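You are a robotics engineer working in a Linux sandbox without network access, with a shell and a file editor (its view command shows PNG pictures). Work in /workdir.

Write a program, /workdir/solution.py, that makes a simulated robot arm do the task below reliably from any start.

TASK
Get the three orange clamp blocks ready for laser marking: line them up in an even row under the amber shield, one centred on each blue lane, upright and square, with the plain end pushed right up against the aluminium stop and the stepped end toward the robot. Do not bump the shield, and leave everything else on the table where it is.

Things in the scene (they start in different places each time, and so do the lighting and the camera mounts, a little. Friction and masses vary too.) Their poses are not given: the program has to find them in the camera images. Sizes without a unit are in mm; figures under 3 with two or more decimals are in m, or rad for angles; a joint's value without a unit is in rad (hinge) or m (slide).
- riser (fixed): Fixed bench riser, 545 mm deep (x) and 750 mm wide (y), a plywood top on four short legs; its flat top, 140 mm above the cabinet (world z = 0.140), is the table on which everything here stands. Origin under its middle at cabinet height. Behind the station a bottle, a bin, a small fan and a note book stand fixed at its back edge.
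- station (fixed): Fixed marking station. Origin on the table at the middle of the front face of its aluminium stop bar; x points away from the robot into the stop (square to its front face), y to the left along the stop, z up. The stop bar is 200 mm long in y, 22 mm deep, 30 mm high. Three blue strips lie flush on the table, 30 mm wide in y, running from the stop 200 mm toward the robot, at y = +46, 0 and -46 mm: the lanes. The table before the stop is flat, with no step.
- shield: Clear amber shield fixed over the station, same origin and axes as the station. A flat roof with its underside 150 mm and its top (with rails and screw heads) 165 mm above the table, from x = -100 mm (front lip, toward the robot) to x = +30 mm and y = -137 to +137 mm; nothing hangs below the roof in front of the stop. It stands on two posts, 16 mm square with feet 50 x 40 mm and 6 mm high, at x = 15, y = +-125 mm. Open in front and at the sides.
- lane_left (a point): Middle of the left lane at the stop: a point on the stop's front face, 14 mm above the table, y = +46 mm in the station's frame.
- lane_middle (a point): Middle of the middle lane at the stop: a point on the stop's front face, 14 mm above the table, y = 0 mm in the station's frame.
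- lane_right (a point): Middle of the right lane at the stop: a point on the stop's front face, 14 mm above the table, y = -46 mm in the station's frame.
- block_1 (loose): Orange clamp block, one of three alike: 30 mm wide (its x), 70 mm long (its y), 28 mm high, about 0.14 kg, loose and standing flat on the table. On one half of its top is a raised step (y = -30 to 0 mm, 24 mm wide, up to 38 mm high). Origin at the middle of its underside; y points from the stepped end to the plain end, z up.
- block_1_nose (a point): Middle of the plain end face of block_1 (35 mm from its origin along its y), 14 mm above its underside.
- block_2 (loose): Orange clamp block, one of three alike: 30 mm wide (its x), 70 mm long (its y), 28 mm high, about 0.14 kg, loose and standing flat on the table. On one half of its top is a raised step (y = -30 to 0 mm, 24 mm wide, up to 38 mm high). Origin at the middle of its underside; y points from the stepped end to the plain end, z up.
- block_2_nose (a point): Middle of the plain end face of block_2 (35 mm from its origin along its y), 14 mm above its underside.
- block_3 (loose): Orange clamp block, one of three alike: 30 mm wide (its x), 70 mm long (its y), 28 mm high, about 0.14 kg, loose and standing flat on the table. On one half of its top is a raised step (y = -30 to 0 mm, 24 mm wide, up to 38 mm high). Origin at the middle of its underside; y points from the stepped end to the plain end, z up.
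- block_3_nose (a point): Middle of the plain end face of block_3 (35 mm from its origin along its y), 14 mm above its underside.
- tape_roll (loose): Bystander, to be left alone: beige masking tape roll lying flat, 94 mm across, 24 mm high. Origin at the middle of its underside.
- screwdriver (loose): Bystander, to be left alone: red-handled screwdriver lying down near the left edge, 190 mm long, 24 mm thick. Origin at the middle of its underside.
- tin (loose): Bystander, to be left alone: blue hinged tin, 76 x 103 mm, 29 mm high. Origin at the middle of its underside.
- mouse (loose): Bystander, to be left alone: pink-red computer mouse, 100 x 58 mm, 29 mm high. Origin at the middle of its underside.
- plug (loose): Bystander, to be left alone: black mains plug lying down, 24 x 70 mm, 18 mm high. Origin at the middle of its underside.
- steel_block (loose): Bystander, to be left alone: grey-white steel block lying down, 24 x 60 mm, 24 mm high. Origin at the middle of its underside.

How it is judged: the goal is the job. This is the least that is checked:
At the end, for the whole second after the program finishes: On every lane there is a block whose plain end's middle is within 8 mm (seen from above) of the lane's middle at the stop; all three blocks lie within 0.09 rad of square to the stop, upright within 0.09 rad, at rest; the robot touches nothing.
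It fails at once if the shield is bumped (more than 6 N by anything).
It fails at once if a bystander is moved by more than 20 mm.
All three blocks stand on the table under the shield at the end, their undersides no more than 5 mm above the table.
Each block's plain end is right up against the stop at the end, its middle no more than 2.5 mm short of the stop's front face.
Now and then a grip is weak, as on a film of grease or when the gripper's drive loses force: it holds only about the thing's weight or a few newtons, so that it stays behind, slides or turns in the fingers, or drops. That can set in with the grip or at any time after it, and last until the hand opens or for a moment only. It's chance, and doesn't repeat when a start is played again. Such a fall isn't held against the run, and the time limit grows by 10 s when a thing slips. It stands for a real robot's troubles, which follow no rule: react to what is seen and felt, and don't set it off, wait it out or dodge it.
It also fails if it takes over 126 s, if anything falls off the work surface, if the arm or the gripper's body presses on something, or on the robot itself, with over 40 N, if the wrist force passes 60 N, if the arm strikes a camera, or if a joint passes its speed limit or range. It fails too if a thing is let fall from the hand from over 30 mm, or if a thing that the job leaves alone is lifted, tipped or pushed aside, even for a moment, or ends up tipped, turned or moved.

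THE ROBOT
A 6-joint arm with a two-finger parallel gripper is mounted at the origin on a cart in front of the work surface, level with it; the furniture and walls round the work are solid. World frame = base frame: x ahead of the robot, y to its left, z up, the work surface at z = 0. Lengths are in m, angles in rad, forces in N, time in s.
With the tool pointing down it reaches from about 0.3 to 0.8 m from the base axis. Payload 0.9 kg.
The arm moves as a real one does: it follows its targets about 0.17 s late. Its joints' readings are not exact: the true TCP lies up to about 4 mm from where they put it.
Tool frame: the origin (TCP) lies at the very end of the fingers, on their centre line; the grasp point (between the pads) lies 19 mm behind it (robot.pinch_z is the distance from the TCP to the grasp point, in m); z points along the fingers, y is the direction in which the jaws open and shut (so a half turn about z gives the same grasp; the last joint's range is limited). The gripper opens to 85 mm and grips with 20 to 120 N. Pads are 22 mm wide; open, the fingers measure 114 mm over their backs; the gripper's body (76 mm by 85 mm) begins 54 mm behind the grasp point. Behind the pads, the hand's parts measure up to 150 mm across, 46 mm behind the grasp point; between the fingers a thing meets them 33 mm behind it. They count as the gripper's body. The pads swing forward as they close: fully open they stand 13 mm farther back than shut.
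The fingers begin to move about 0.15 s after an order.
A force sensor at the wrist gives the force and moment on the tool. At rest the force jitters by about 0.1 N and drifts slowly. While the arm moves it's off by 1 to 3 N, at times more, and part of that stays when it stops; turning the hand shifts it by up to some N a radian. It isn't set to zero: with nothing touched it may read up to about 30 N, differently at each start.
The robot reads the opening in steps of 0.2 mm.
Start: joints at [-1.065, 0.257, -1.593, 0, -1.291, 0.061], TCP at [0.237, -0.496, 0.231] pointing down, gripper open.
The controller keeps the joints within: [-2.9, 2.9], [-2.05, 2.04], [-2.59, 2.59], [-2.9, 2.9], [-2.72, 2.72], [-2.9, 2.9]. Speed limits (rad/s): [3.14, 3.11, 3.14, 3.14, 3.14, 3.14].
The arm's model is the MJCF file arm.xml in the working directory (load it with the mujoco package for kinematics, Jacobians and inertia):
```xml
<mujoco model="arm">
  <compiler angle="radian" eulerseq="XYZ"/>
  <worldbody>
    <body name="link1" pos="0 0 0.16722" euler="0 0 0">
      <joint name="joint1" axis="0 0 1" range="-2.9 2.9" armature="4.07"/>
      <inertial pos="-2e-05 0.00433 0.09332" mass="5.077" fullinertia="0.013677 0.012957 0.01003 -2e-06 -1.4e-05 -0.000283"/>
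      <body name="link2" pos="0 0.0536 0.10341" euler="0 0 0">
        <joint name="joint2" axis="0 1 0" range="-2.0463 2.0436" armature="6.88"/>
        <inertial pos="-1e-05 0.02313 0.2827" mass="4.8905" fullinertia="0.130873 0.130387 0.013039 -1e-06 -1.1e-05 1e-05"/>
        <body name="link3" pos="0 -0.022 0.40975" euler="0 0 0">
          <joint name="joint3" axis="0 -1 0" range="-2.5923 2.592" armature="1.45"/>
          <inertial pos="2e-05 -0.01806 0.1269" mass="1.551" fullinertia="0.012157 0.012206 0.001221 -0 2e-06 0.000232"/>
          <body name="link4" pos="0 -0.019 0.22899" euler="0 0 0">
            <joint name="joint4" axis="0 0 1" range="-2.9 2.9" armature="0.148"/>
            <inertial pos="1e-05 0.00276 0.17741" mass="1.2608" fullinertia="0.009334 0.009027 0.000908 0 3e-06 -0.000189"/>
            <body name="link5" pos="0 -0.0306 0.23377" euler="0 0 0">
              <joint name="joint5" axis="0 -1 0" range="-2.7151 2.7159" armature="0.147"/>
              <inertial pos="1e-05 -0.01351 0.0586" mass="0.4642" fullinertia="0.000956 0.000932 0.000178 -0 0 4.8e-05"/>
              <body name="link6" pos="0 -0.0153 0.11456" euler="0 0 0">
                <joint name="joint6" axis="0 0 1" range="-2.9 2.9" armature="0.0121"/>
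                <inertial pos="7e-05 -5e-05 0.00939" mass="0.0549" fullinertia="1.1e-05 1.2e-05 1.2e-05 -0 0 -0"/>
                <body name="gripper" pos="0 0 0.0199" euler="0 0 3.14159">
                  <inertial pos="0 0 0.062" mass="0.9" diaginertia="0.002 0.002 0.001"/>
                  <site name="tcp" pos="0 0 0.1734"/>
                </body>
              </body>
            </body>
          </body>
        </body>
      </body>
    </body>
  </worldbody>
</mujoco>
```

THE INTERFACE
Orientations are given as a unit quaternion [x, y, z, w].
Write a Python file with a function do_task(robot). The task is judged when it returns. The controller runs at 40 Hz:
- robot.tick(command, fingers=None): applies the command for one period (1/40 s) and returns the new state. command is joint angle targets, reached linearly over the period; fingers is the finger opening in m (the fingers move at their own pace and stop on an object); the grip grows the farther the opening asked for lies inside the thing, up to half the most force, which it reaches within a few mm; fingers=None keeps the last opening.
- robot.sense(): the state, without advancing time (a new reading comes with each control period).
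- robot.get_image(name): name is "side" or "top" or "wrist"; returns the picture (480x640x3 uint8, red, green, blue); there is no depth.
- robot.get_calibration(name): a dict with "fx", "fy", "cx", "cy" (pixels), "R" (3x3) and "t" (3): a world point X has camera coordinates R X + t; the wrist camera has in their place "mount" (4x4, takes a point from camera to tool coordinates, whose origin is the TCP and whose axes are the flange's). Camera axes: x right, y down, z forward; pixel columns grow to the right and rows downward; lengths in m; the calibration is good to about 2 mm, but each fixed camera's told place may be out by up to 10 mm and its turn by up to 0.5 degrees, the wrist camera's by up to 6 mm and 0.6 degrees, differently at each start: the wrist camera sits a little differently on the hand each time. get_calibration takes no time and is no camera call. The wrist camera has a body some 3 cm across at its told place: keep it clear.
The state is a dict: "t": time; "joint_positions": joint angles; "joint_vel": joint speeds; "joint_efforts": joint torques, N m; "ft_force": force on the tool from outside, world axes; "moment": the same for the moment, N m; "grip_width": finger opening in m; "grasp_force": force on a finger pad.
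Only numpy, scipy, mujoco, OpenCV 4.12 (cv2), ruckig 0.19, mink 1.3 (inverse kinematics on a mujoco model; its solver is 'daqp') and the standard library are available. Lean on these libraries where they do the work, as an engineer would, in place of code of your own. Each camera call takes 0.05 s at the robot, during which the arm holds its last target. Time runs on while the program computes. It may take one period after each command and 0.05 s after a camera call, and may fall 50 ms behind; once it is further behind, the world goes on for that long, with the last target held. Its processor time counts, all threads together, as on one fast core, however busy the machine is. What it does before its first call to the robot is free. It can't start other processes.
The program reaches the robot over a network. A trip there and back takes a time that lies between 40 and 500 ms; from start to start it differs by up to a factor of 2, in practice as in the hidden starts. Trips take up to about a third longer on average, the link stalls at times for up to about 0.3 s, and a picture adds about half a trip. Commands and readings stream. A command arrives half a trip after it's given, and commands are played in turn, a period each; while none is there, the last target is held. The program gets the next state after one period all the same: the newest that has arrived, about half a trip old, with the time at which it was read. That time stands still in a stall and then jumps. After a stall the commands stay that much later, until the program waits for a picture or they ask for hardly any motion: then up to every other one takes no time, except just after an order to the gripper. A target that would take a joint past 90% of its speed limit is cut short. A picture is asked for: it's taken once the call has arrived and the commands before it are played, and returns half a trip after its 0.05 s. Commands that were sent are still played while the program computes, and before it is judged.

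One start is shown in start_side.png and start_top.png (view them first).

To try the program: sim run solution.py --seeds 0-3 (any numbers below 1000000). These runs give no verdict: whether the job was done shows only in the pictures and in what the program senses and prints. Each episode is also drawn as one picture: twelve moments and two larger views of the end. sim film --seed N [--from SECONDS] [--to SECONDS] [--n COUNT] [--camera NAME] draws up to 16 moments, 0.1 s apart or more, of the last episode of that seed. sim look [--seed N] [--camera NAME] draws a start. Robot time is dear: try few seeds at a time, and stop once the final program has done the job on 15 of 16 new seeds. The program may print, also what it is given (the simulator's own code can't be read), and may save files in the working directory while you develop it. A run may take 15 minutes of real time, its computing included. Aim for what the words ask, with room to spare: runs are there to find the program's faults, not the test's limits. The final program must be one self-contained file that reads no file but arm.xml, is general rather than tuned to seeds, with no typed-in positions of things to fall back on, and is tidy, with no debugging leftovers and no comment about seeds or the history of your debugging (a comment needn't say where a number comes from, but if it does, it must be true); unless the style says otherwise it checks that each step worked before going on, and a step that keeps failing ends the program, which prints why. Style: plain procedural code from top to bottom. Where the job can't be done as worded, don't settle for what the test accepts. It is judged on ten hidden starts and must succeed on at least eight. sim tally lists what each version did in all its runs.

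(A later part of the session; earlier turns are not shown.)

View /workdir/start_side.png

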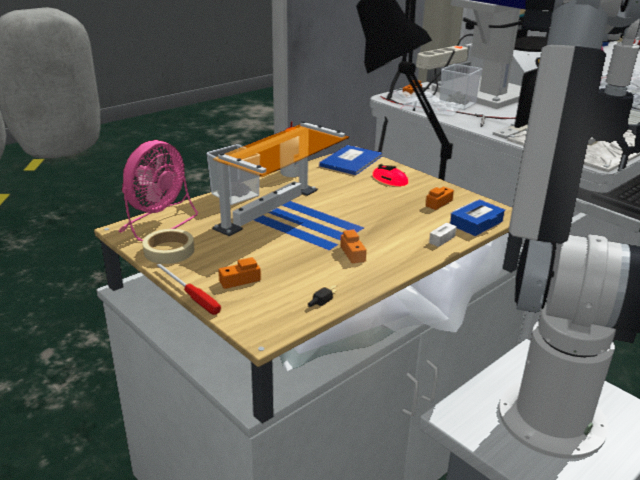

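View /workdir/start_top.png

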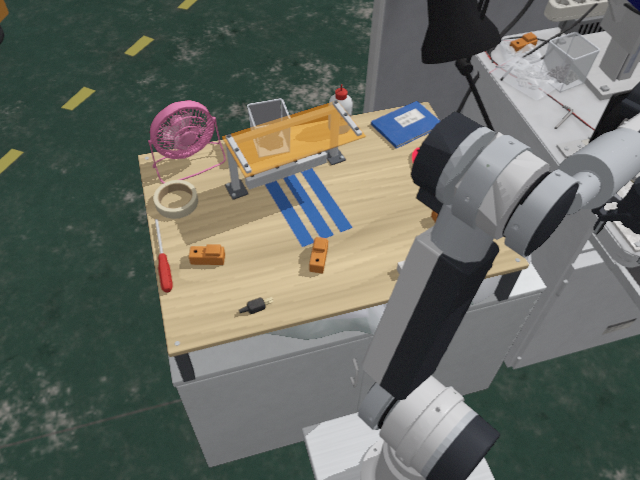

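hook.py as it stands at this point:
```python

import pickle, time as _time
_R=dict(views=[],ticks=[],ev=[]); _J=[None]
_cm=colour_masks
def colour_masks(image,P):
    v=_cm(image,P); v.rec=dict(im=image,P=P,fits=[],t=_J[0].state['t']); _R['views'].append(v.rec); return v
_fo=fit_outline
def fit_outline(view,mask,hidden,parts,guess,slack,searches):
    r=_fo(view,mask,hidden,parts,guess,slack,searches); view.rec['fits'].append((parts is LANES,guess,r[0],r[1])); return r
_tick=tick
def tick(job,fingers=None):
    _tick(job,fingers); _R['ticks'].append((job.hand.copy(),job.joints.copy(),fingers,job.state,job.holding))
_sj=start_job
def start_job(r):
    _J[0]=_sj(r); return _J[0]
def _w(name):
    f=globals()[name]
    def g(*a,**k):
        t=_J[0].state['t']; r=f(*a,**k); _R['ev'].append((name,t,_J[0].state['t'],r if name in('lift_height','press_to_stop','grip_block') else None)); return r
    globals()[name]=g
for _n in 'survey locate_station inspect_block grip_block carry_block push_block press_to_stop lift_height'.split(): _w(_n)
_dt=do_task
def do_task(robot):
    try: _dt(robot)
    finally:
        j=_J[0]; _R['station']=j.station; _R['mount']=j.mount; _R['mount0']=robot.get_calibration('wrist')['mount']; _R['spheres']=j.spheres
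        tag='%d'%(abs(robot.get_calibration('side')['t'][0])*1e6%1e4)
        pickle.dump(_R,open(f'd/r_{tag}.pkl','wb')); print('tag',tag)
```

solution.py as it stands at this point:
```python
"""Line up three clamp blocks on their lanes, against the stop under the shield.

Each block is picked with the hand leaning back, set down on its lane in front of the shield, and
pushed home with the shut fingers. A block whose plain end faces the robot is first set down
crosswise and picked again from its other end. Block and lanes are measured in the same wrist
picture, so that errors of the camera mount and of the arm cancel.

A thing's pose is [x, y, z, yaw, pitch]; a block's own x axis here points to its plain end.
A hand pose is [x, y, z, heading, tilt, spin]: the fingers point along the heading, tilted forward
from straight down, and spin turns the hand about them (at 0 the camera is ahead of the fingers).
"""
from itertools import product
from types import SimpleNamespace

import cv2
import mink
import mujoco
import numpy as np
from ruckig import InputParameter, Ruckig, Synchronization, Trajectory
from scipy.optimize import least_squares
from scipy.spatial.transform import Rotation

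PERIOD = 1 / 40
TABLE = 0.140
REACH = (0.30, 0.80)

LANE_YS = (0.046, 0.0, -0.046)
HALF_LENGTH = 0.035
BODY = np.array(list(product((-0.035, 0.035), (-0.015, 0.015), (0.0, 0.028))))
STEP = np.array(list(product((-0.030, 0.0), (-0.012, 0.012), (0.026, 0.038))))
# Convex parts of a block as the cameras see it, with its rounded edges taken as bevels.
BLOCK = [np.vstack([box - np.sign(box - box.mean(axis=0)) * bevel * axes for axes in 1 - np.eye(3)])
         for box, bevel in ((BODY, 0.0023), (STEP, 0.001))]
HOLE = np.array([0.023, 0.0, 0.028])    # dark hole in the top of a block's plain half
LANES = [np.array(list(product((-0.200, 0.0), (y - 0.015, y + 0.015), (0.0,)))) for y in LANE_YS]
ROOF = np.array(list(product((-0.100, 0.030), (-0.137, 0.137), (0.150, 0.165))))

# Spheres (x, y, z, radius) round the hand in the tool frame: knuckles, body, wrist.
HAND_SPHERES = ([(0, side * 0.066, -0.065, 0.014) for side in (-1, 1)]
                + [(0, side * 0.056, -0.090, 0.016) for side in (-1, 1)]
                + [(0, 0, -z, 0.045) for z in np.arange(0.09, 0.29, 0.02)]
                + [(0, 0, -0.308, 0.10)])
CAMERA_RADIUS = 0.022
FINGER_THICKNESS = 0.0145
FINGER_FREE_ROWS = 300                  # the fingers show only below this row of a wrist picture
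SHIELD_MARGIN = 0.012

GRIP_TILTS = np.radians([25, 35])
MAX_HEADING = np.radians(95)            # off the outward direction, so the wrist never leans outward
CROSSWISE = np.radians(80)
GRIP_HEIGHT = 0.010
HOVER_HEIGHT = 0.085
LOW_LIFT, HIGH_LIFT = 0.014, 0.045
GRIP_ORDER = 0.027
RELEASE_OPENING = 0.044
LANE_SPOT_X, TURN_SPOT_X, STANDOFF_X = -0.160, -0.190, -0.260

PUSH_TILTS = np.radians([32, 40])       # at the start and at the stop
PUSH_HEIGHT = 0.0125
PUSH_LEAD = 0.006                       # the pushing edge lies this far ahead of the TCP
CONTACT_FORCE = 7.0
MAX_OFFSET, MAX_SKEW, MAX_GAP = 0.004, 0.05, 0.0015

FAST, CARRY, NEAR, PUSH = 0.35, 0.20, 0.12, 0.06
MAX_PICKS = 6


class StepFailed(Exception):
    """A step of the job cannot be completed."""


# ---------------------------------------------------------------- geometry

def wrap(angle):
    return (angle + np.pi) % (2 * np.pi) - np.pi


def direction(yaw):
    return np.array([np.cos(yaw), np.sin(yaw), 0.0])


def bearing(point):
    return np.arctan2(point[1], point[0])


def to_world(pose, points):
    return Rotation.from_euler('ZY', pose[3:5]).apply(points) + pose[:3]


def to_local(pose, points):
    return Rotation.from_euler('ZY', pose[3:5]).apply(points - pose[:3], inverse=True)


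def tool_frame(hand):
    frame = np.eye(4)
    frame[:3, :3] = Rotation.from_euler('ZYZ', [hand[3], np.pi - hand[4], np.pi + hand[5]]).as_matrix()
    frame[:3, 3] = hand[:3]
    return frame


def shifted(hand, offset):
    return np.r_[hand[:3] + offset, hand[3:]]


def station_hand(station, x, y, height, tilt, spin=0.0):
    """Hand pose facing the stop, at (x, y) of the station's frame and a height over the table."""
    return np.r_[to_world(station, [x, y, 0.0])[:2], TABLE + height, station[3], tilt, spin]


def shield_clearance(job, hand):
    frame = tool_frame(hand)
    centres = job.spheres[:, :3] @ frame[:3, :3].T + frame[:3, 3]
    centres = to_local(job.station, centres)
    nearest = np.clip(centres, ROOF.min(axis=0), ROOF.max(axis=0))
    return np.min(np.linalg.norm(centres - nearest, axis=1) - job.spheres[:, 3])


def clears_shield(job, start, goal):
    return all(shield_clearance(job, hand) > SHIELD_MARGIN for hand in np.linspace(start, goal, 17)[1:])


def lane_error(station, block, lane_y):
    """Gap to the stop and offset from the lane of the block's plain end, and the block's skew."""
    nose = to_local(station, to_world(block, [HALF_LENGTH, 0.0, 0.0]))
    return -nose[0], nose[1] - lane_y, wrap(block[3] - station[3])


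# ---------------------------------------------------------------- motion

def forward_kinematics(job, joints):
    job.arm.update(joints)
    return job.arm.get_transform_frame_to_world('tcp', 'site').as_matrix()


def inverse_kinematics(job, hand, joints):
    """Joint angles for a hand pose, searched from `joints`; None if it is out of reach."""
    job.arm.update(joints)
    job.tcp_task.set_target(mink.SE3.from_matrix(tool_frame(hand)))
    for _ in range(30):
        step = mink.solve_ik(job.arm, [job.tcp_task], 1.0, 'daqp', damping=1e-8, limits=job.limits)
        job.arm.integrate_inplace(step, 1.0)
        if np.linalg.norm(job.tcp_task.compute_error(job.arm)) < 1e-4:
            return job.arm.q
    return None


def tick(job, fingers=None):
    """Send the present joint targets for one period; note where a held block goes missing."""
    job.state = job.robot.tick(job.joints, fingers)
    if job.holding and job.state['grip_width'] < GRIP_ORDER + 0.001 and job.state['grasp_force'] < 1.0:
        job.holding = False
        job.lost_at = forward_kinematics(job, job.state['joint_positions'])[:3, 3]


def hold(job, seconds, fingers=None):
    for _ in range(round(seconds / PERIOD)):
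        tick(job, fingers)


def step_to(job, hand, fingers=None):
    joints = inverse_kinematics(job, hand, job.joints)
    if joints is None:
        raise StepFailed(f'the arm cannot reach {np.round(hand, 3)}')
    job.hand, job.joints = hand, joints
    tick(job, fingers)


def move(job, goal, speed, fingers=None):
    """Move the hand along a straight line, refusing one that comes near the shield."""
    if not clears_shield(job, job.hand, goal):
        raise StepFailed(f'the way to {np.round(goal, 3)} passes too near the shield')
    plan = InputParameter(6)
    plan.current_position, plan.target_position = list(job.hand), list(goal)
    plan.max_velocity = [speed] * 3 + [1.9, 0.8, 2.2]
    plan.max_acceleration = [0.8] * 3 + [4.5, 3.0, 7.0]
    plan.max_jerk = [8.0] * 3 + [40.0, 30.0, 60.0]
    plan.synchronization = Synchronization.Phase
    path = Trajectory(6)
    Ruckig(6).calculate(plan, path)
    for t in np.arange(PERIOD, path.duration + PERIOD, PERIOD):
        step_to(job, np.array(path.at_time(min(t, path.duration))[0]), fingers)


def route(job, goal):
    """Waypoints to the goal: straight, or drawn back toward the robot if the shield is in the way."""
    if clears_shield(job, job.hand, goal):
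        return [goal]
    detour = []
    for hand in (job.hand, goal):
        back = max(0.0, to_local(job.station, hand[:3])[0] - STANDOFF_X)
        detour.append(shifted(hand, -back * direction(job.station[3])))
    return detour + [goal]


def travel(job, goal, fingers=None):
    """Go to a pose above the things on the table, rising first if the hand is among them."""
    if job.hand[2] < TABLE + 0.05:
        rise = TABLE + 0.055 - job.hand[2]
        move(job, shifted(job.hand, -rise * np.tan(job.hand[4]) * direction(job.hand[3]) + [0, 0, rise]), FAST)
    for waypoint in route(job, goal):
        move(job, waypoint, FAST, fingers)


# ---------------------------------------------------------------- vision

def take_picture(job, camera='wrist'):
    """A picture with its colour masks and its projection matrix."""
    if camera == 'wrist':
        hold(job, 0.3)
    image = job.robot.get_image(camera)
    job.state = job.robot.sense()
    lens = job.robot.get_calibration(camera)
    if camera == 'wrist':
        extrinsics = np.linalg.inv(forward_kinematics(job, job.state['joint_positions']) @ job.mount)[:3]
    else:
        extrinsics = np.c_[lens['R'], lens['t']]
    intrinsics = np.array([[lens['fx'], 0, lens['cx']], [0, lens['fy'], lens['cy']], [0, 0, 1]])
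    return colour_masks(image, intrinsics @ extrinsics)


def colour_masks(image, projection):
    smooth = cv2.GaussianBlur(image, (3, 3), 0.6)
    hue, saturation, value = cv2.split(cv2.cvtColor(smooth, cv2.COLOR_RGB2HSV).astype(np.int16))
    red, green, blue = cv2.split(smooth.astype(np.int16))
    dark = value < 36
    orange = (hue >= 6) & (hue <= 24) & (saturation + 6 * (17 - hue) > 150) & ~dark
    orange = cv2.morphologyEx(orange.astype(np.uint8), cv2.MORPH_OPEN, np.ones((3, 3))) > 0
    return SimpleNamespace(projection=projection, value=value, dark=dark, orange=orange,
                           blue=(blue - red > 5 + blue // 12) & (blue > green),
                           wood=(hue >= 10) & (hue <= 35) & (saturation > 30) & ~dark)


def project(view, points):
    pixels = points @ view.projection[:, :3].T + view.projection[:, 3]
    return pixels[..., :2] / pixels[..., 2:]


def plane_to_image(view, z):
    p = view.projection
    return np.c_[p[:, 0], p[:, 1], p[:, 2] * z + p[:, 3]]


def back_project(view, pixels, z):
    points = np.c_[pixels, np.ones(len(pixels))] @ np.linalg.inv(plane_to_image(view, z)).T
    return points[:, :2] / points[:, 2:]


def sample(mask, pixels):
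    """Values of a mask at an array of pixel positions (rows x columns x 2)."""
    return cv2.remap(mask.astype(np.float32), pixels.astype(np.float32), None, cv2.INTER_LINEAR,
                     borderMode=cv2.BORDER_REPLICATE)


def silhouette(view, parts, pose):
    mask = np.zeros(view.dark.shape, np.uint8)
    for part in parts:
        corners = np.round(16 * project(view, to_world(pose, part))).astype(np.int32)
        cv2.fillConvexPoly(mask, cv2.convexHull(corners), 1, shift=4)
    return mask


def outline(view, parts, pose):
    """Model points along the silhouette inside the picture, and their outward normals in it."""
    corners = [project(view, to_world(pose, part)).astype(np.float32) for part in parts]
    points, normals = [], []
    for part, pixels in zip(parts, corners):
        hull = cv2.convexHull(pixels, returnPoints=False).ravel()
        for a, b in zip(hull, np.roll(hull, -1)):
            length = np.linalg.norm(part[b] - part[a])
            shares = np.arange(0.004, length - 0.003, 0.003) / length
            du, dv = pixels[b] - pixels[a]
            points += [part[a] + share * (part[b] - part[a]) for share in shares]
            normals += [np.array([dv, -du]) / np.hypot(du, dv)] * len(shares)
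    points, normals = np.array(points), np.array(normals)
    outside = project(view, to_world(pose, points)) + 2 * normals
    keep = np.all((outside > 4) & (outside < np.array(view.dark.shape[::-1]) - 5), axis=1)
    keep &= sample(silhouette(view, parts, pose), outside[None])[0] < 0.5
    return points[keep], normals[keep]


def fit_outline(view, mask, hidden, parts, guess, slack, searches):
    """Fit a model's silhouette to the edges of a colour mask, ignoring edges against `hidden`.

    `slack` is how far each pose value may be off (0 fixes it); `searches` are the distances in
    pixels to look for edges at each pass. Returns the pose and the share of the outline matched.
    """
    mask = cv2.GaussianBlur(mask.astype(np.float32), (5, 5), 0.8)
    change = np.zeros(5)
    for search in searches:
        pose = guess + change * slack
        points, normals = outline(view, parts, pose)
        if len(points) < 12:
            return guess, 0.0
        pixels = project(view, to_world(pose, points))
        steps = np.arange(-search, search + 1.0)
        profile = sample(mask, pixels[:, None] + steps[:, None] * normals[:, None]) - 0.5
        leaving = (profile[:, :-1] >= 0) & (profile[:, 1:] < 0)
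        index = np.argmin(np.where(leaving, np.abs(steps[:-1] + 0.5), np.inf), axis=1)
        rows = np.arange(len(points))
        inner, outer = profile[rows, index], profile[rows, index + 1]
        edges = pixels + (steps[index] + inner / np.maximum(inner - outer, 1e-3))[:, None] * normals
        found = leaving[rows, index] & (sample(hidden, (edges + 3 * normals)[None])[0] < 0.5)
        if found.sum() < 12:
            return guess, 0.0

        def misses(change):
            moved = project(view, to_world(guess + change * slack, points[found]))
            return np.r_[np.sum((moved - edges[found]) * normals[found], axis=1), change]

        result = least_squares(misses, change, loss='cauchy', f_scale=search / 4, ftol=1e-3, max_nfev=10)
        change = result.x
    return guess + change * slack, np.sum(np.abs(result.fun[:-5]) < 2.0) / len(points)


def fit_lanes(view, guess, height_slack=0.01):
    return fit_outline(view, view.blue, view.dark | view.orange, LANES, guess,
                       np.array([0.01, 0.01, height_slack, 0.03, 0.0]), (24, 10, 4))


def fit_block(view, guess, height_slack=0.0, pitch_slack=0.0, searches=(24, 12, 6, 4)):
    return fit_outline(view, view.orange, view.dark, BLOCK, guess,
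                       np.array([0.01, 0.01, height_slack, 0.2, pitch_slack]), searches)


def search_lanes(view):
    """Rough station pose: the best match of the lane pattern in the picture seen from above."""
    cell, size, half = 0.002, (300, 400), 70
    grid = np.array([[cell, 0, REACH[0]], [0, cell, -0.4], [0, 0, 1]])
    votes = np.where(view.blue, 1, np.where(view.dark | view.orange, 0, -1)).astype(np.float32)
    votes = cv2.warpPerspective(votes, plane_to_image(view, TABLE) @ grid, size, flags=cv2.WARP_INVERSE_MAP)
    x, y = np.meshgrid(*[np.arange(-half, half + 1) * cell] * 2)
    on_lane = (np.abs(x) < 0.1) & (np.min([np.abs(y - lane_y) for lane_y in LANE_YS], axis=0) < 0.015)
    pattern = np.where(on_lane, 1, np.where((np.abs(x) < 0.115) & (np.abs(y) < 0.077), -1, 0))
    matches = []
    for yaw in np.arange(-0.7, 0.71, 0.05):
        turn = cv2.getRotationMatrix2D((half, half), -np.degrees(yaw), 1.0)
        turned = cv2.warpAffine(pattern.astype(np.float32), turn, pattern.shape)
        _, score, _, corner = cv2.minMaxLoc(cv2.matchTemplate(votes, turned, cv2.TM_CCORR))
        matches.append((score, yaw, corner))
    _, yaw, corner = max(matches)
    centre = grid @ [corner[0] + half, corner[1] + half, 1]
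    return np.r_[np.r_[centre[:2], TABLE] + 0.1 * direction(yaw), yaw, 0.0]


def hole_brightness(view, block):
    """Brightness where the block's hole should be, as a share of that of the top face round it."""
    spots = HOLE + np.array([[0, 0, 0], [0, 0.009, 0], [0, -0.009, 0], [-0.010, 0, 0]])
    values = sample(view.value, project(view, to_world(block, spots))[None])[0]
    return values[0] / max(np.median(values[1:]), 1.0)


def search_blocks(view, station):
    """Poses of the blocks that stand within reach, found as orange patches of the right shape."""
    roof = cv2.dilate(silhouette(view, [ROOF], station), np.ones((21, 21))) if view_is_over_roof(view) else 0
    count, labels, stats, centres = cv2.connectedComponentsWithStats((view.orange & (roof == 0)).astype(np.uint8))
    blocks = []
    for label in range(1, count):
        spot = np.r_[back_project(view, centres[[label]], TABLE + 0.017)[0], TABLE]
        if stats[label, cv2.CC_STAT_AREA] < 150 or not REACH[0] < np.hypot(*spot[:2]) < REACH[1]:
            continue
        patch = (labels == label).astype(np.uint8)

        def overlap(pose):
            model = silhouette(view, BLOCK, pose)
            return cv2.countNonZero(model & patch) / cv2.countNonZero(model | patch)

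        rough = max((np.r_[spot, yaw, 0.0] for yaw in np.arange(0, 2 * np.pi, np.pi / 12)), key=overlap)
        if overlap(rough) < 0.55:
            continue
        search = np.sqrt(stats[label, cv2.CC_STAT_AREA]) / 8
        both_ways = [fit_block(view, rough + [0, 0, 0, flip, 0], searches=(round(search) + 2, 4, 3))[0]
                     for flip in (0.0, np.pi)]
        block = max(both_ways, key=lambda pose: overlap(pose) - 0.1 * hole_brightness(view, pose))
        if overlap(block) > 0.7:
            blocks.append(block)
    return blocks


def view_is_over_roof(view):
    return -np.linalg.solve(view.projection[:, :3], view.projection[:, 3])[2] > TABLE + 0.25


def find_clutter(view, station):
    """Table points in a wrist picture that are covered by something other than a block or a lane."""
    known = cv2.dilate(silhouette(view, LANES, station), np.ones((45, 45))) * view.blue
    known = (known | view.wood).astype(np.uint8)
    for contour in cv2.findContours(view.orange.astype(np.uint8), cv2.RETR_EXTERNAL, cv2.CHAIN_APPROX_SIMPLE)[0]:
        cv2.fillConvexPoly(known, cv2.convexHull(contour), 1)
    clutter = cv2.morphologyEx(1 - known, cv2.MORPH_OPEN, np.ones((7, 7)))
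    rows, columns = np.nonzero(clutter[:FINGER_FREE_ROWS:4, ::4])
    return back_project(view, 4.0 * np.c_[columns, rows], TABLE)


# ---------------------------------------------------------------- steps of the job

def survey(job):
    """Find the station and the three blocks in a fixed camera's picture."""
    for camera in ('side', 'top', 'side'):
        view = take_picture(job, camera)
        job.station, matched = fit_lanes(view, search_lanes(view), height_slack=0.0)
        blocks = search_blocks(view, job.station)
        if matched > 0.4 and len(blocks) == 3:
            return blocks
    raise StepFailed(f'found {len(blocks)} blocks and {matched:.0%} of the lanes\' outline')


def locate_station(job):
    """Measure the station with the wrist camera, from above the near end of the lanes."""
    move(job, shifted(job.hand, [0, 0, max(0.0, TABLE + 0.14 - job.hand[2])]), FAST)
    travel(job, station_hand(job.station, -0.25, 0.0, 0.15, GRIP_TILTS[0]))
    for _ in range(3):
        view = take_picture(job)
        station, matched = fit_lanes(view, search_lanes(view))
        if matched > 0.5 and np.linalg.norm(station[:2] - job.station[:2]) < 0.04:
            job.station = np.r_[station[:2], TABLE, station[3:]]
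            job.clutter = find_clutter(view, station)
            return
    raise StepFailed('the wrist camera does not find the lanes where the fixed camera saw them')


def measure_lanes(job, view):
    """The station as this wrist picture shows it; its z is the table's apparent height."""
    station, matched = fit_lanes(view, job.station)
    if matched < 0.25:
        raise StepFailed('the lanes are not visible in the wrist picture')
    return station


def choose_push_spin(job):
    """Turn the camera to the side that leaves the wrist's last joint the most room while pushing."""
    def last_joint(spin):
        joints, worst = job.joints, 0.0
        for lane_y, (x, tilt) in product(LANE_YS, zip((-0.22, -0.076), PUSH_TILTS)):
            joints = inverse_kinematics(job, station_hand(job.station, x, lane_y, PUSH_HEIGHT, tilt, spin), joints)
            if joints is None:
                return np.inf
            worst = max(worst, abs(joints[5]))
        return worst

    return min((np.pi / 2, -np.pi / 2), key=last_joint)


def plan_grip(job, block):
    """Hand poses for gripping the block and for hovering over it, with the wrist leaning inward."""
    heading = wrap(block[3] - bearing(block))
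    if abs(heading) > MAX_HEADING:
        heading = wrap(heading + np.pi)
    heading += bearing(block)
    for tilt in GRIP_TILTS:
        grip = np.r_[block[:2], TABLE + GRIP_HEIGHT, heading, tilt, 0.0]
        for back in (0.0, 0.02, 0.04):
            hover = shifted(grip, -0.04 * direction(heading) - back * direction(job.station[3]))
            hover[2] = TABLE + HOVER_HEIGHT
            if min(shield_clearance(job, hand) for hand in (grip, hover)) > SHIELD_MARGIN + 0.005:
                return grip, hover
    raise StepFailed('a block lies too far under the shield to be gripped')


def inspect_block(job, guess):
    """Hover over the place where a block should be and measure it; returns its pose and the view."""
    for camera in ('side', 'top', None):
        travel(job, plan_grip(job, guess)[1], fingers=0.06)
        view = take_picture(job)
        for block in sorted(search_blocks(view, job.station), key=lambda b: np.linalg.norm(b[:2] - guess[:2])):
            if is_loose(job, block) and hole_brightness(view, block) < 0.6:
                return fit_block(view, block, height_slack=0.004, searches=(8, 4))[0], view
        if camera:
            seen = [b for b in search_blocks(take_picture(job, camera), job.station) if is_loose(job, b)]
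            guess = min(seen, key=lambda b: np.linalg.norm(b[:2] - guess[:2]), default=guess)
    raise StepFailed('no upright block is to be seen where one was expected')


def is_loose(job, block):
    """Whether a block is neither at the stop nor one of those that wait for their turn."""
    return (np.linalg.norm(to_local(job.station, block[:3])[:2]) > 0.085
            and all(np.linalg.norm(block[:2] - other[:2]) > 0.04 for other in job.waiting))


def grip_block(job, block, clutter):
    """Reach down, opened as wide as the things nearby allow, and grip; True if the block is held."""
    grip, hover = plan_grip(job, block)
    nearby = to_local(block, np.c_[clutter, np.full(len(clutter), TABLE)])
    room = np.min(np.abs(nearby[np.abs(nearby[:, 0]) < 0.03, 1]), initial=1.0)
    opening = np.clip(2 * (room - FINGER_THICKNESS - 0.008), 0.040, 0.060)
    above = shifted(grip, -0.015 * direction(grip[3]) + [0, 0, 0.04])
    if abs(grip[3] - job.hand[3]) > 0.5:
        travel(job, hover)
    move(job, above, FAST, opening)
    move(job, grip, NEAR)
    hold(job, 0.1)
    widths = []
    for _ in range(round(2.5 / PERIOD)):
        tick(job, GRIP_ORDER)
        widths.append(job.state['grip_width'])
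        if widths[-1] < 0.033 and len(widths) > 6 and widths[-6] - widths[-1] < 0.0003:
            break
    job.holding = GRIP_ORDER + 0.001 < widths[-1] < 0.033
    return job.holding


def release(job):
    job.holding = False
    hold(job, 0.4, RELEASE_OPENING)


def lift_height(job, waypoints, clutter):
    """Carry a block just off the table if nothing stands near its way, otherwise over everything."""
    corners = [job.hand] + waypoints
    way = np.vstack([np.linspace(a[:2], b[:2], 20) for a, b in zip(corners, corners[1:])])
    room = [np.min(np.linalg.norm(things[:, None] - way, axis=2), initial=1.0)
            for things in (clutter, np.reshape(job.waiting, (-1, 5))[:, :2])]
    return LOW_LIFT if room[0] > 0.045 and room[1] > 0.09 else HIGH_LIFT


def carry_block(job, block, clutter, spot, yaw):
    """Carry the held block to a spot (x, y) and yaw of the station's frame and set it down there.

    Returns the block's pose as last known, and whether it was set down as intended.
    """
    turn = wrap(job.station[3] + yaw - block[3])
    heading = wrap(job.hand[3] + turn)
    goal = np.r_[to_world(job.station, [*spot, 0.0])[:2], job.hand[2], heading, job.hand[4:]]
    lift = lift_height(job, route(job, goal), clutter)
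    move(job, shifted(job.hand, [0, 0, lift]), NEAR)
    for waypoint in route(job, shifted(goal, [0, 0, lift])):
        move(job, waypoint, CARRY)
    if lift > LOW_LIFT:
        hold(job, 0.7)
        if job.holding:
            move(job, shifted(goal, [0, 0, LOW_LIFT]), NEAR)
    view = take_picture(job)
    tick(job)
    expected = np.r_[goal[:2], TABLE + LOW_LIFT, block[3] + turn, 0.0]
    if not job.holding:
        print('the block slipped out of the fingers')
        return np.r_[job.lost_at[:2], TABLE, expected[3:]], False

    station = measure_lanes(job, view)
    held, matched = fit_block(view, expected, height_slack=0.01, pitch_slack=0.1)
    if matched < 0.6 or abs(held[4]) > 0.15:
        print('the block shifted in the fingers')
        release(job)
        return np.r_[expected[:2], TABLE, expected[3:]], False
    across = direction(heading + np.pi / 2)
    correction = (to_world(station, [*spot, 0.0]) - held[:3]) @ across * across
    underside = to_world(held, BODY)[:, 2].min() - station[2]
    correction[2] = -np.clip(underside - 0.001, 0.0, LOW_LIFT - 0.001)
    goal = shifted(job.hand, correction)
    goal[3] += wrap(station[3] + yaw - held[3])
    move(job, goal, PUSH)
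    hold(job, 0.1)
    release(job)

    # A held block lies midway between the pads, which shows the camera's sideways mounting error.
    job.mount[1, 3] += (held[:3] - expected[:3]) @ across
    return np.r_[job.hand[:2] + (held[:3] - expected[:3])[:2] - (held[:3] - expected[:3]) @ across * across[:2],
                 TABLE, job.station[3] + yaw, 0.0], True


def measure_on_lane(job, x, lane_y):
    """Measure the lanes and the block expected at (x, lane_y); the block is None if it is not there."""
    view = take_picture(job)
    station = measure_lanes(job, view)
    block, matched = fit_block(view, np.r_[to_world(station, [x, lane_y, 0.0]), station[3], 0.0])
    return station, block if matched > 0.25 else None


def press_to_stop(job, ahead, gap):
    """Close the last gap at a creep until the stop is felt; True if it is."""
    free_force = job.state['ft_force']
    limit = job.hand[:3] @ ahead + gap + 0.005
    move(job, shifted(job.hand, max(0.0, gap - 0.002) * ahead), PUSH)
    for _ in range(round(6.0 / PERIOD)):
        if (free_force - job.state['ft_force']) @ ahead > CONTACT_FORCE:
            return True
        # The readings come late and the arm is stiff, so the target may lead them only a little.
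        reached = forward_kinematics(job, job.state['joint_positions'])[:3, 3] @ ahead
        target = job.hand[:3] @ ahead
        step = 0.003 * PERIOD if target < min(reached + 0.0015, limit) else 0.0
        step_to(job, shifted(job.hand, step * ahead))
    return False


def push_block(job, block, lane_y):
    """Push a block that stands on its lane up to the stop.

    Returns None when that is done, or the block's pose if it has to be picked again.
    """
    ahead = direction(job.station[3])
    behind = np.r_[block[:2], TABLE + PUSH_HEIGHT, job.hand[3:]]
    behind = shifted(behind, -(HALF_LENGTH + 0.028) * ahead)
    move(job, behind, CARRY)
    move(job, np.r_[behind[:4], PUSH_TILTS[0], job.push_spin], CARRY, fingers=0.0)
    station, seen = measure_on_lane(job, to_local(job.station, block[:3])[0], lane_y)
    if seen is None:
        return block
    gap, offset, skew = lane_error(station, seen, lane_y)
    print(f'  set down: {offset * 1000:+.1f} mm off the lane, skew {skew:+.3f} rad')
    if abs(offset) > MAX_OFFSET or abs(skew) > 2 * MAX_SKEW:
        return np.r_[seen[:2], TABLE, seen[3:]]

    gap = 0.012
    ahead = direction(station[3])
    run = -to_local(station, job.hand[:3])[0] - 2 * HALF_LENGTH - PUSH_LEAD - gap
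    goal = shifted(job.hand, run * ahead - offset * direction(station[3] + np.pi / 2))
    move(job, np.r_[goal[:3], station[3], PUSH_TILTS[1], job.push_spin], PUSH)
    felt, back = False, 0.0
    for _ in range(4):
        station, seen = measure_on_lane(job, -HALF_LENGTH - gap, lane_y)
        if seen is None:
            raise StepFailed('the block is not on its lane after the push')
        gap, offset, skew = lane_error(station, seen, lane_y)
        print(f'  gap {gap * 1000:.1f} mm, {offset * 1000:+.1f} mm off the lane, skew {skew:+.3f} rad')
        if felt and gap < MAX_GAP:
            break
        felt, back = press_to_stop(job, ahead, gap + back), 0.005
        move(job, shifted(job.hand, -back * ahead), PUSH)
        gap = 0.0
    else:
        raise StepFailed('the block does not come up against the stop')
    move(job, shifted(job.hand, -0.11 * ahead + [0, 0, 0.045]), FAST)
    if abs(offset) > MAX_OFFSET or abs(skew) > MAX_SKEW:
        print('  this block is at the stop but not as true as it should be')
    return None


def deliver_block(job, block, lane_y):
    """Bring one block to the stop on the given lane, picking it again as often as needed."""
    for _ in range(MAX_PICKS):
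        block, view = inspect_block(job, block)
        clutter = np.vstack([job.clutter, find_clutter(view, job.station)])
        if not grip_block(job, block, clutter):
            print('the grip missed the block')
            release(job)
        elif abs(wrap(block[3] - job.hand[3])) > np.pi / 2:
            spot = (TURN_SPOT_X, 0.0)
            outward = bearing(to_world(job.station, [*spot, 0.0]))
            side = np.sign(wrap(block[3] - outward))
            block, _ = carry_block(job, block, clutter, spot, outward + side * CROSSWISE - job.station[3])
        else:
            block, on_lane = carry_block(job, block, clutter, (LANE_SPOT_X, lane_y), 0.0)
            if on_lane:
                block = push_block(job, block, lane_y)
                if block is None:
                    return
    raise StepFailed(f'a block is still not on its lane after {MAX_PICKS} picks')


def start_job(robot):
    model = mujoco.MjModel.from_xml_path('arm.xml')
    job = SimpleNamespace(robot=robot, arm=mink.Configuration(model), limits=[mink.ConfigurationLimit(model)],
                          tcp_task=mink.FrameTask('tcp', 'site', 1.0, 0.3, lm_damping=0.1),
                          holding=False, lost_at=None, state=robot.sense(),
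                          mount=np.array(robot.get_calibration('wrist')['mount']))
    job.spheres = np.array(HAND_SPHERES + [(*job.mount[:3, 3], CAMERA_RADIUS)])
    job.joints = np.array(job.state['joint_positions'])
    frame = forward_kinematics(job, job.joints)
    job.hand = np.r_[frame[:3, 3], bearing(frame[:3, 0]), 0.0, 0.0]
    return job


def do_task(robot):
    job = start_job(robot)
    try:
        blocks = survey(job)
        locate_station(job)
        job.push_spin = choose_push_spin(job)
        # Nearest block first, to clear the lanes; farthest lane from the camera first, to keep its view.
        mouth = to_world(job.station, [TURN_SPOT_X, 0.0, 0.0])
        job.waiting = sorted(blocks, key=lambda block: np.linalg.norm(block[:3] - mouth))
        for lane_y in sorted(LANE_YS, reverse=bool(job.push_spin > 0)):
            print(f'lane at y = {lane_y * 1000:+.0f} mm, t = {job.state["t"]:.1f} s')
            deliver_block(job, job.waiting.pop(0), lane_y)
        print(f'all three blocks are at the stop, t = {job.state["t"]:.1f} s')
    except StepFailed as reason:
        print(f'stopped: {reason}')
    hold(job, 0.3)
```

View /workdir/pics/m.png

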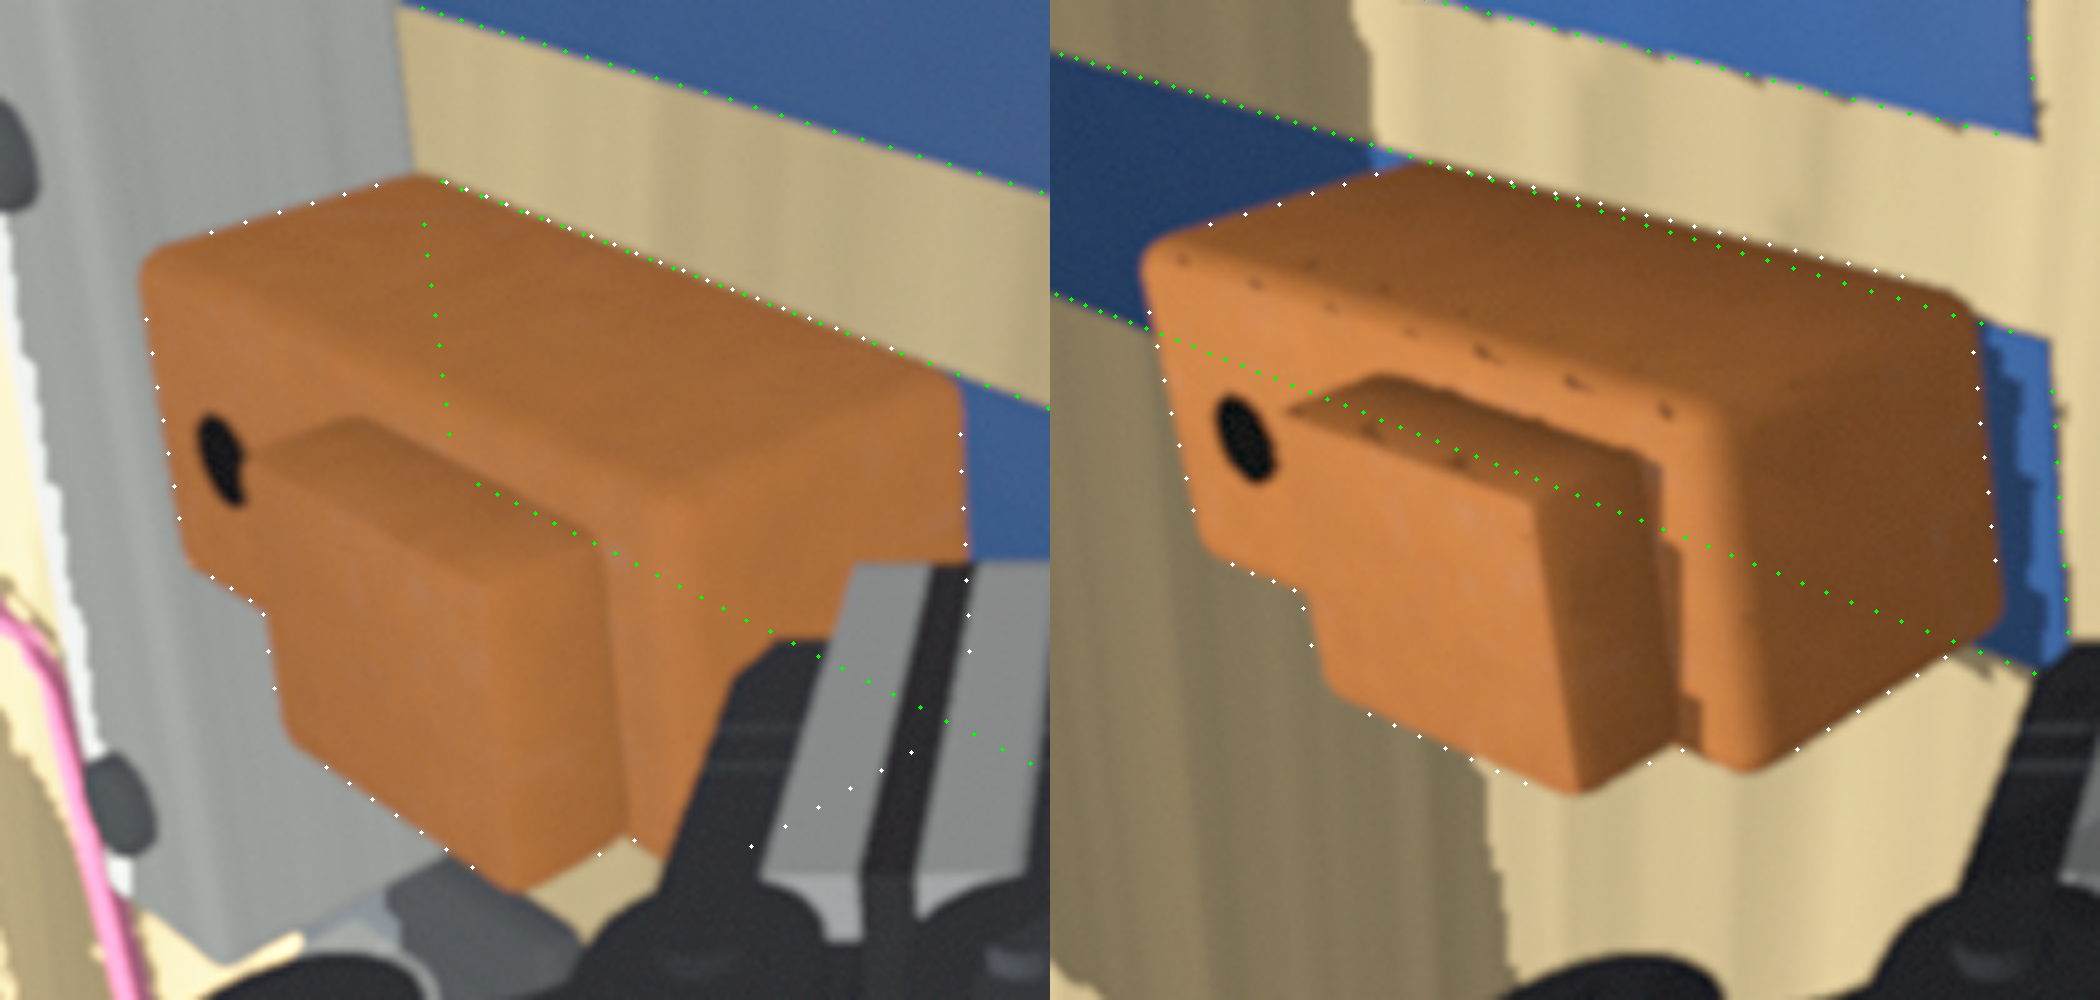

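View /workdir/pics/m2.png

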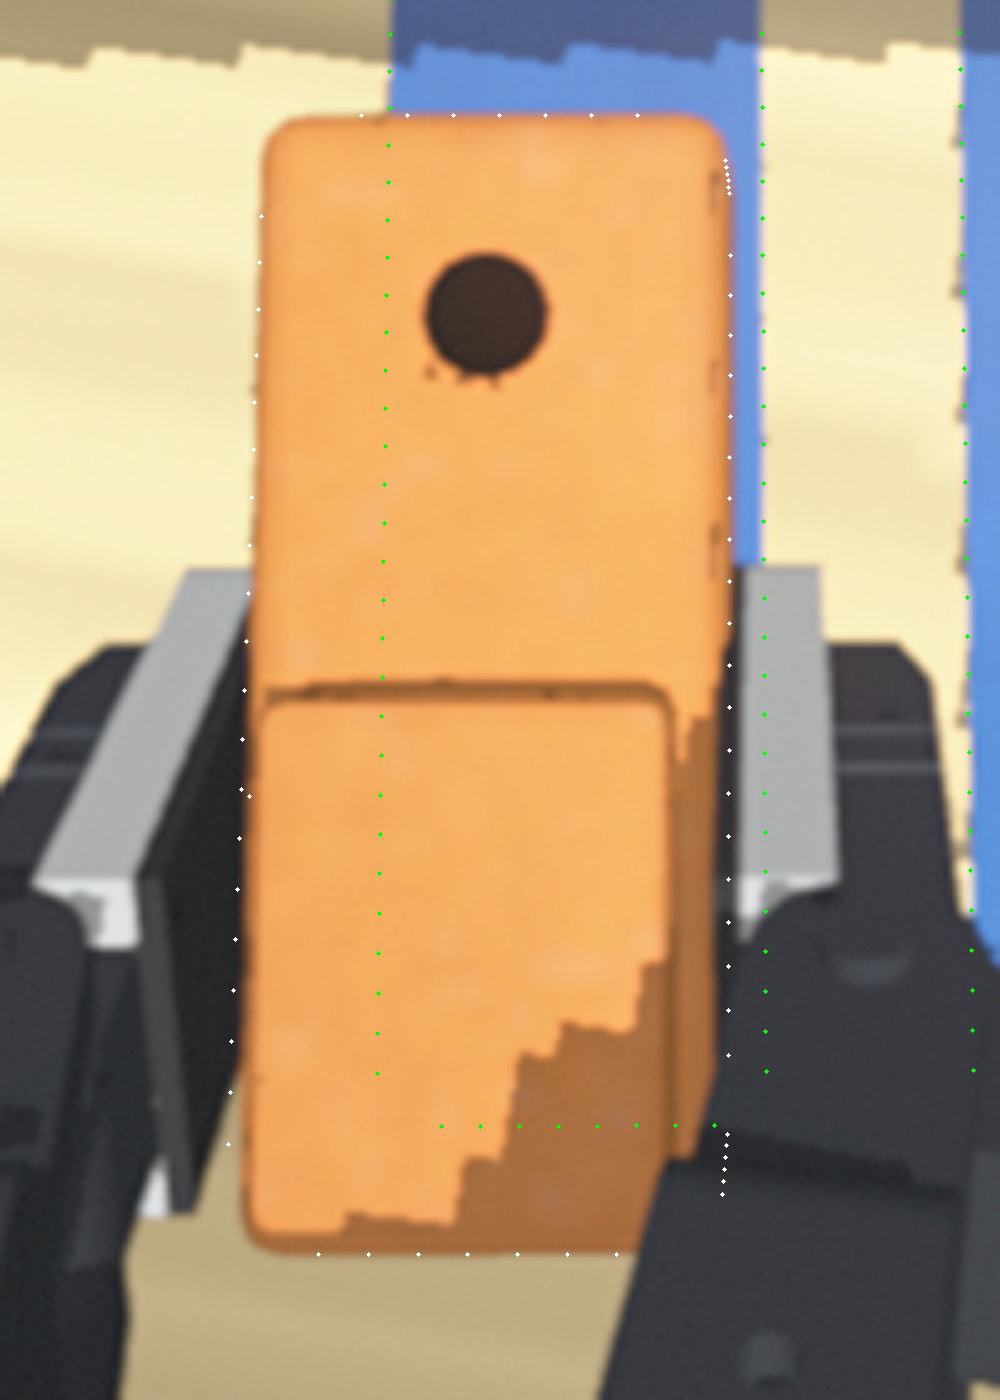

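```bash
cd /workdir; python - <<'E'
s=open('solution.py').read()
def rep(a,b):
    global s
    assert s.count(a)==1,a
    s=s.replace(a,b)
def between(a,b,new):
    global s
    i=s.index(a);j=s.index(b,i);s=s[:i]+new+s[j:]
rep("LANES = [np.array(list(product((-0.200, 0.0),","# The lanes show 2 mm past the stop's face, under its rounded lower edge.\nLANES = [np.array(list(product((-0.200, 0.002),")
rep("GRIP_ORDER = 0.027\n","FIRM_GRIP, LIGHT_GRIP = 0.027, 0.0293      # openings asked for on the 30 mm block\n")
s=s.replace("GRIP_ORDER","FIRM_GRIP")
rep("        hold(job, 0.3)\n    image","        hold(job, 0.4)\n    image")
between("    return SimpleNamespace(projection=","def project(",'''    lanes = (blue - red > 5 + blue // 12) & (blue > green)
    wood = (hue >= 10) & (hue <= 35) & (saturation > 30) & ~dark
    # The fingers are black, with grey pads beside the black.
    black = cv2.morphologyEx(dark.astype(np.uint8), cv2.MORPH_OPEN, np.ones((3, 3)))
    black[:FINGER_FREE_ROWS] = 0
    fingers = dark | ((cv2.dilate(black, np.ones((41, 41))) > 0) & ~(orange | lanes | wood))
    return SimpleNamespace(projection=projection, value=value, orange=orange, blue=lanes, wood=wood,
                           fingers=fingers)


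''')
s=s.replace("view.dark.shape","view.value.shape").replace("view.dark","view.fingers")
rep("the share of the outline matched.","the share of the visible outline matched.")
rep('''    return guess + change * slack, np.sum(np.abs(result.fun[:-5]) < 2.0) / len(points)''',
'''    visible = found | (sample(hidden, (pixels + 3 * normals)[None])[0] < 0.5)
    return guess + change * slack, np.sum(np.abs(result.fun[:-5]) < 2.0) / visible.sum()''')
rep('''def fit_block(view, guess, height_slack=0.0, pitch_slack=0.0, searches=(24, 12, 6, 4)):
    return fit_outline(view, view.orange, view.fingers, BLOCK, guess,
                       np.array([0.01, 0.01, height_slack, 0.2, pitch_slack]), searches)''',
'''def fit_block(view, guess, height_slack=0.0, yaw_slack=0.2, searches=(24, 12, 6, 4)):
    return fit_outline(view, view.orange, view.fingers, BLOCK, guess,
                       np.array([0.01, 0.01, height_slack, yaw_slack, 0.0]), searches)''')
between("    view = take_picture(job)\n    tick(job)\n","def measure_on_lane",'''    expected = np.r_[goal[:2], TABLE + LOW_LIFT, block[3] + turn, 0.0]
    hold(job, 0.15)
    if not job.holding:
        print('  the block slipped out of the fingers')
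        return np.r_[job.lost_at[:2], TABLE, expected[3:]], False

    # Held lightly, a block that meets the table early slides in the pads and does not load the wrist.
    job.holding = False
    tick(job, LIGHT_GRIP)
    view = take_picture(job)
    station = measure_lanes(job, view)
    held, matched = fit_block(view, expected, height_slack=0.01, yaw_slack=0.0, searches=(40, 20, 8, 4))
    if matched < 0.6:
        print('  the block is no longer square in the fingers')
        release(job)
        return np.r_[expected[:2], TABLE, expected[3:]], False
    along, across = direction(heading), direction(heading + np.pi / 2)
    goal = shifted(job.hand, (to_world(station, [*spot, 0.0]) - held[:3]) @ across * across)
    goal[2] -= np.clip(held[2] - station[2], 0.0, LOW_LIFT)
    goal[3] += wrap(station[3] + yaw - held[3])
    move(job, goal, PUSH)
    hold(job, 0.45)
    release(job)

    # A held block lies midway between the pads, which shows the camera's sideways mounting error.
    in_hand = held[:3] - expected[:3]
    job.mount[1, 3] += in_hand @ across
    return np.r_[(job.hand[:3] + in_hand @ along * along)[:2], TABLE, station[3] + yaw, 0.0], True


''')
rep("run * ahead - offset * direction(station[3] + np.pi / 2))","run * ahead - (offset - skew * HALF_LENGTH) * direction(station[3] + np.pi / 2))")
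open('solution.py','w').write(s)
E
cat solution.py hook.py > dev.py; sim run dev.py --seeds 1,5
```

```text
seed 1: ran (22.3 s, 0.12 s of it while the program computed)
  peaks (forces smoothed over 0.04 s; joint_speed as a share of its limit): {'wrist_N': 22.31, 'joint_speed': 0.66}
  printed:
    lane at y = +46 mm, t = 3.9 s
      set down: +0.3 mm off the lane, skew +0.010 rad
      gap 14.3 mm, +1.6 mm off the lane, skew +0.008 rad
      gap 0.1 mm, +1.7 mm off the lane, skew +0.007 rad
    stopped: the way to [0.495 0.058 0.198 0.19  0.698 1.571] passes too near the shield
    tag 1358
seed 5: ran (14.56 s, 0.35 s of it while the program computed)
  peaks (forces smoothed over 0.04 s; joint_speed as a share of its limit): {'wrist_N': 12.5, 'joint_speed': 0.75}
  printed:
    lane at y = -46 mm, t = 4.5 s
    stopped: the way to [0.512 0.027 0.195 1.839 0.436 0.   ] passes too near the shield
    tag 9956
seed 1 drawn, picture: /workdir/pics/film_5_1.png
seed 5 drawn, picture: /workdir/pics/film_5_5.png
2 run
```

```bash
cd /workdir; cat > ed.py <<'E'
s=open('solution.py').read()
def rep(a,b):
    global s
    assert s.count(a)==1,(s.count(a),a)
    s=s.replace(a,b)
def between(a,b,new):
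    global s
    i=s.index(a);j=s.index(b,i);s=s[:i]+new+s[j:]
def save(): open('solution.py','w').write(s)
E
python - <<'E'
from ed import *
between("# Spheres (x, y","CAMERA_RADIUS",'''# Spheres (x, y, z, radius) round the hand in the tool frame.
BODY_SPHERES = [(0, 0, -z, 0.045) for z in np.arange(0.09, 0.29, 0.02)] + [(0, 0, -0.308, 0.10)]
OPEN_KNUCKLES = [(0, side * y, -z, 0.012) for side in (-1, 1)
                 for y, z in ((0.058, 0.060), (0.062, 0.082), (0.062, 0.104))]
SHUT_KNUCKLES = [(0, side * y, -z, 0.012) for side in (-1, 1) for y, z in ((0.040, 0.070), (0.056, 0.088))]
''')
rep("-0.160, -0.190, -0.260","-0.160, -0.215, -0.260")
between("def shield_clearance","def clears_shield",'''def shield_clearance(job, hand):
    spheres = np.array(BODY_SPHERES + (SHUT_KNUCKLES if job.opening == 0.0 else OPEN_KNUCKLES)
                       + [(*job.mount[:3, 3], CAMERA_RADIUS)])
    frame = tool_frame(hand)
    centres = to_local(job.station, spheres[:, :3] @ frame[:3, :3].T + frame[:3, 3])
    nearest = np.clip(centres, ROOF.min(axis=0), ROOF.max(axis=0))
    return np.min(np.linalg.norm(centres - nearest, axis=1) - spheres[:, 3])


''')
rep('''def tick(job, fingers=None):
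    """Send the present joint targets for one period; note where a held block goes missing."""
    job.state = job.robot.tick(job.joints, fingers)''','''def tick(job):
    """Send the present joint targets and opening for one period; note where a held block goes missing."""
    job.state = job.robot.tick(job.joints, job.opening)''')
rep('''def hold(job, seconds, fingers=None):
    for _ in range(round(seconds / PERIOD)):
        tick(job, fingers)''','''def hold(job, seconds):
    for _ in range(round(seconds / PERIOD)):
        tick(job)''')
rep("def step_to(job, hand, fingers=None)","def step_to(job, hand)")
rep("    tick(job, fingers)\n","    tick(job)\n")
rep("def move(job, goal, speed, fingers=None)","def move(job, goal, speed)")
rep("[0]), fingers)","[0]))")
between("def travel(","# ------",'''def drawn_back(hand, height):
    """The hand withdrawn along its fingers' line to a height over the table."""
    rise = TABLE + height - hand[2]
    return shifted(hand, -rise * np.tan(hand[4]) * direction(hand[3]) + [0, 0, rise])


def travel(job, goal):
    """Go to a pose above the things on the table, rising first if the hand is among them."""
    if job.hand[2] < TABLE + CLEAR_HEIGHT - 0.001:
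        move(job, drawn_back(job.hand, CLEAR_HEIGHT), FAST)
    job.opening = WIDE_OPENING
    for waypoint in route(job, goal):
        move(job, waypoint, FAST)


''')
rep("GRIP_HEIGHT = 0.010\nHOVER_HEIGHT = 0.085\n","GRIP_HEIGHT, CLEAR_HEIGHT, HOVER_HEIGHT = 0.010, 0.052, 0.085\n")
rep("RELEASE_OPENING = 0.044","NARROW_OPENING, WIDE_OPENING = 0.042, 0.060")
between("def plan_grip","def inspect_block",'''def plan_grip(job, block):
    """Hand poses for gripping the block and for hovering over it, if possible facing its plain end."""
    job.opening = job.opening or NARROW_OPENING
    headings = [wrap(block[3] + flip - bearing(block)) for flip in (0.0, np.pi)]
    for heading, tilt, back in product(headings, GRIP_TILTS, (0.0, 0.02, 0.04)):
        grip = np.r_[block[:2], TABLE + GRIP_HEIGHT, bearing(block) + heading, tilt, 0.0]
        above = drawn_back(grip, CLEAR_HEIGHT)
        hover = shifted(drawn_back(grip, HOVER_HEIGHT), -back * direction(job.station[3]))
        if abs(heading) < MAX_HEADING and clears_shield(job, hover, above) and clears_shield(job, above, grip) \\
                and shield_clearance(job, hover) > SHIELD_MARGIN + 0.005:
            return grip, hover
    raise StepFailed('a block lies too far under the shield to be gripped')


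''')
rep("plan_grip(job, guess)[1], fingers=0.06)","plan_grip(job, guess)[1])")
between("    opening = np.clip(2","        widths.append",'''    if abs(grip[3] - job.hand[3]) > 0.5:
        travel(job, hover)
    job.opening = np.clip(2 * (room - FINGER_THICKNESS - 0.008), NARROW_OPENING, WIDE_OPENING)
    move(job, drawn_back(grip, CLEAR_HEIGHT), FAST)
    move(job, grip, NEAR)
    hold(job, 0.2)
    job.opening = FIRM_GRIP
    widths = []
    for _ in range(round(2.5 / PERIOD)):
        tick(job)
''')
rep("    job.holding = False\n    hold(job, 0.4, RELEASE_OPENING)","    job.holding, job.opening = False, NARROW_OPENING\n    hold(job, 0.4)")
rep("    job.holding = False\n    tick(job, LIGHT_GRIP)\n","    job.holding, job.opening = False, LIGHT_GRIP\n")
rep("    move(job, np.r_[behind[:4], PUSH_TILTS[0], job.push_spin], CARRY, fingers=0.0)","    job.opening = 0.0\n    move(job, np.r_[behind[:4], PUSH_TILTS[0], job.push_spin], CARRY)")
rep("-0.11 * ahead + [0, 0, 0.045]), FAST)","-0.08 * ahead), FAST)")
rep("holding=False, lost_at=None,","opening=WIDE_OPENING, holding=False, lost_at=None,")
rep("    job.spheres = np.array(HAND_SPHERES + [(*job.mount[:3, 3], CAMERA_RADIUS)])\n","")
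save()
E
sed -i 's/def tick(job,fingers=None):/def tick(job):/; s/_tick(job,fingers); /_tick(job); fingers=job.opening; /; s/; _R\[.spheres.\]=j.spheres//' hook.py
sed -i "s/^j=Simple.*//; s/^print('min clear'.*/print('min clear',min((S.shield_clearance(SimpleNamespace(station=R['station'],mount=R['mount'],opening=t[2]),t[0]),t[3]['t']) for t in R['ticks'][::4]))/" show.py
cat solution.py hook.py > dev.py; sim run dev.py --seeds 1,5
```

```text
seed 1: ran (61.34 s, 0.29 s of it while the program computed)
  peaks (forces smoothed over 0.04 s; joint_speed as a share of its limit): {'wrist_N': 22.75, 'joint_speed': 0.86}
  printed:
    lane at y = +46 mm, t = 3.9 s
      set down: +0.4 mm off the lane, skew +0.011 rad
      gap 14.2 mm, +1.7 mm off the lane, skew +0.009 rad
      gap 0.3 mm, +1.8 mm off the lane, skew +0.009 rad
    lane at y = +0 mm, t = 21.3 s
      set down: -0.8 mm off the lane, skew +0.006 rad
      gap 14.1 mm, +2.1 mm off the lane, skew +0.008 rad
      gap 0.2 mm, +2.2 mm off the lane, skew +0.006 rad
    lane at y = -46 mm, t = 40.4 s
      set down: +0.9 mm off the lane, skew +0.022 rad
      gap 13.2 mm, +1.1 mm off the lane, skew +0.006 rad
      gap -0.4 mm, +1.3 mm off the lane, skew +0.003 rad
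    all three blocks are at the stop, t = 59.4 s
    tag 1358
seed 5: stopped at 96.12 s: the force at the wrist passed 60 N (96.12 s, 0.32 s of it while the program computed)
  peaks (forces smoothed over 0.04 s; joint_speed as a share of its limit): {'wrist_N': 62.42, 'joint_speed': 0.86}
  printed:
    lane at y = -46 mm, t = 4.4 s
      set down: -0.7 mm off the lane, skew -0.009 rad
      gap 10.7 mm, -2.0 mm off the lane, skew -0.011 rad
      gap -1.2 mm, -1.6 mm off the lane, skew -0.004 rad
    lane at y = +0 mm, t = 33.3 s
      set down: -0.8 mm off the lane, skew -0.012 rad
      gap 10.9 mm, -0.3 mm off the lane, skew -0.001 rad
      gap -1.2 mm, +0.1 mm off the lane, skew +0.004 rad
    lane at y = +46 mm, t = 63.5 s
      set down: -0.0 mm off the lane, skew +0.010 rad
      gap 10.9 mm, -2.1 mm off the lane, skew -0.009 rad
      gap 3.8 mm, -1.9 mm off the lane, skew -0.005 rad
      gap 4.8 mm, -1.8 mm off the lane, skew -0.003 rad
seed 1 drawn, picture: /workdir/pics/film_7_1.png
seed 5 drawn, picture: /workdir/pics/film_7_5.png
2 run
```

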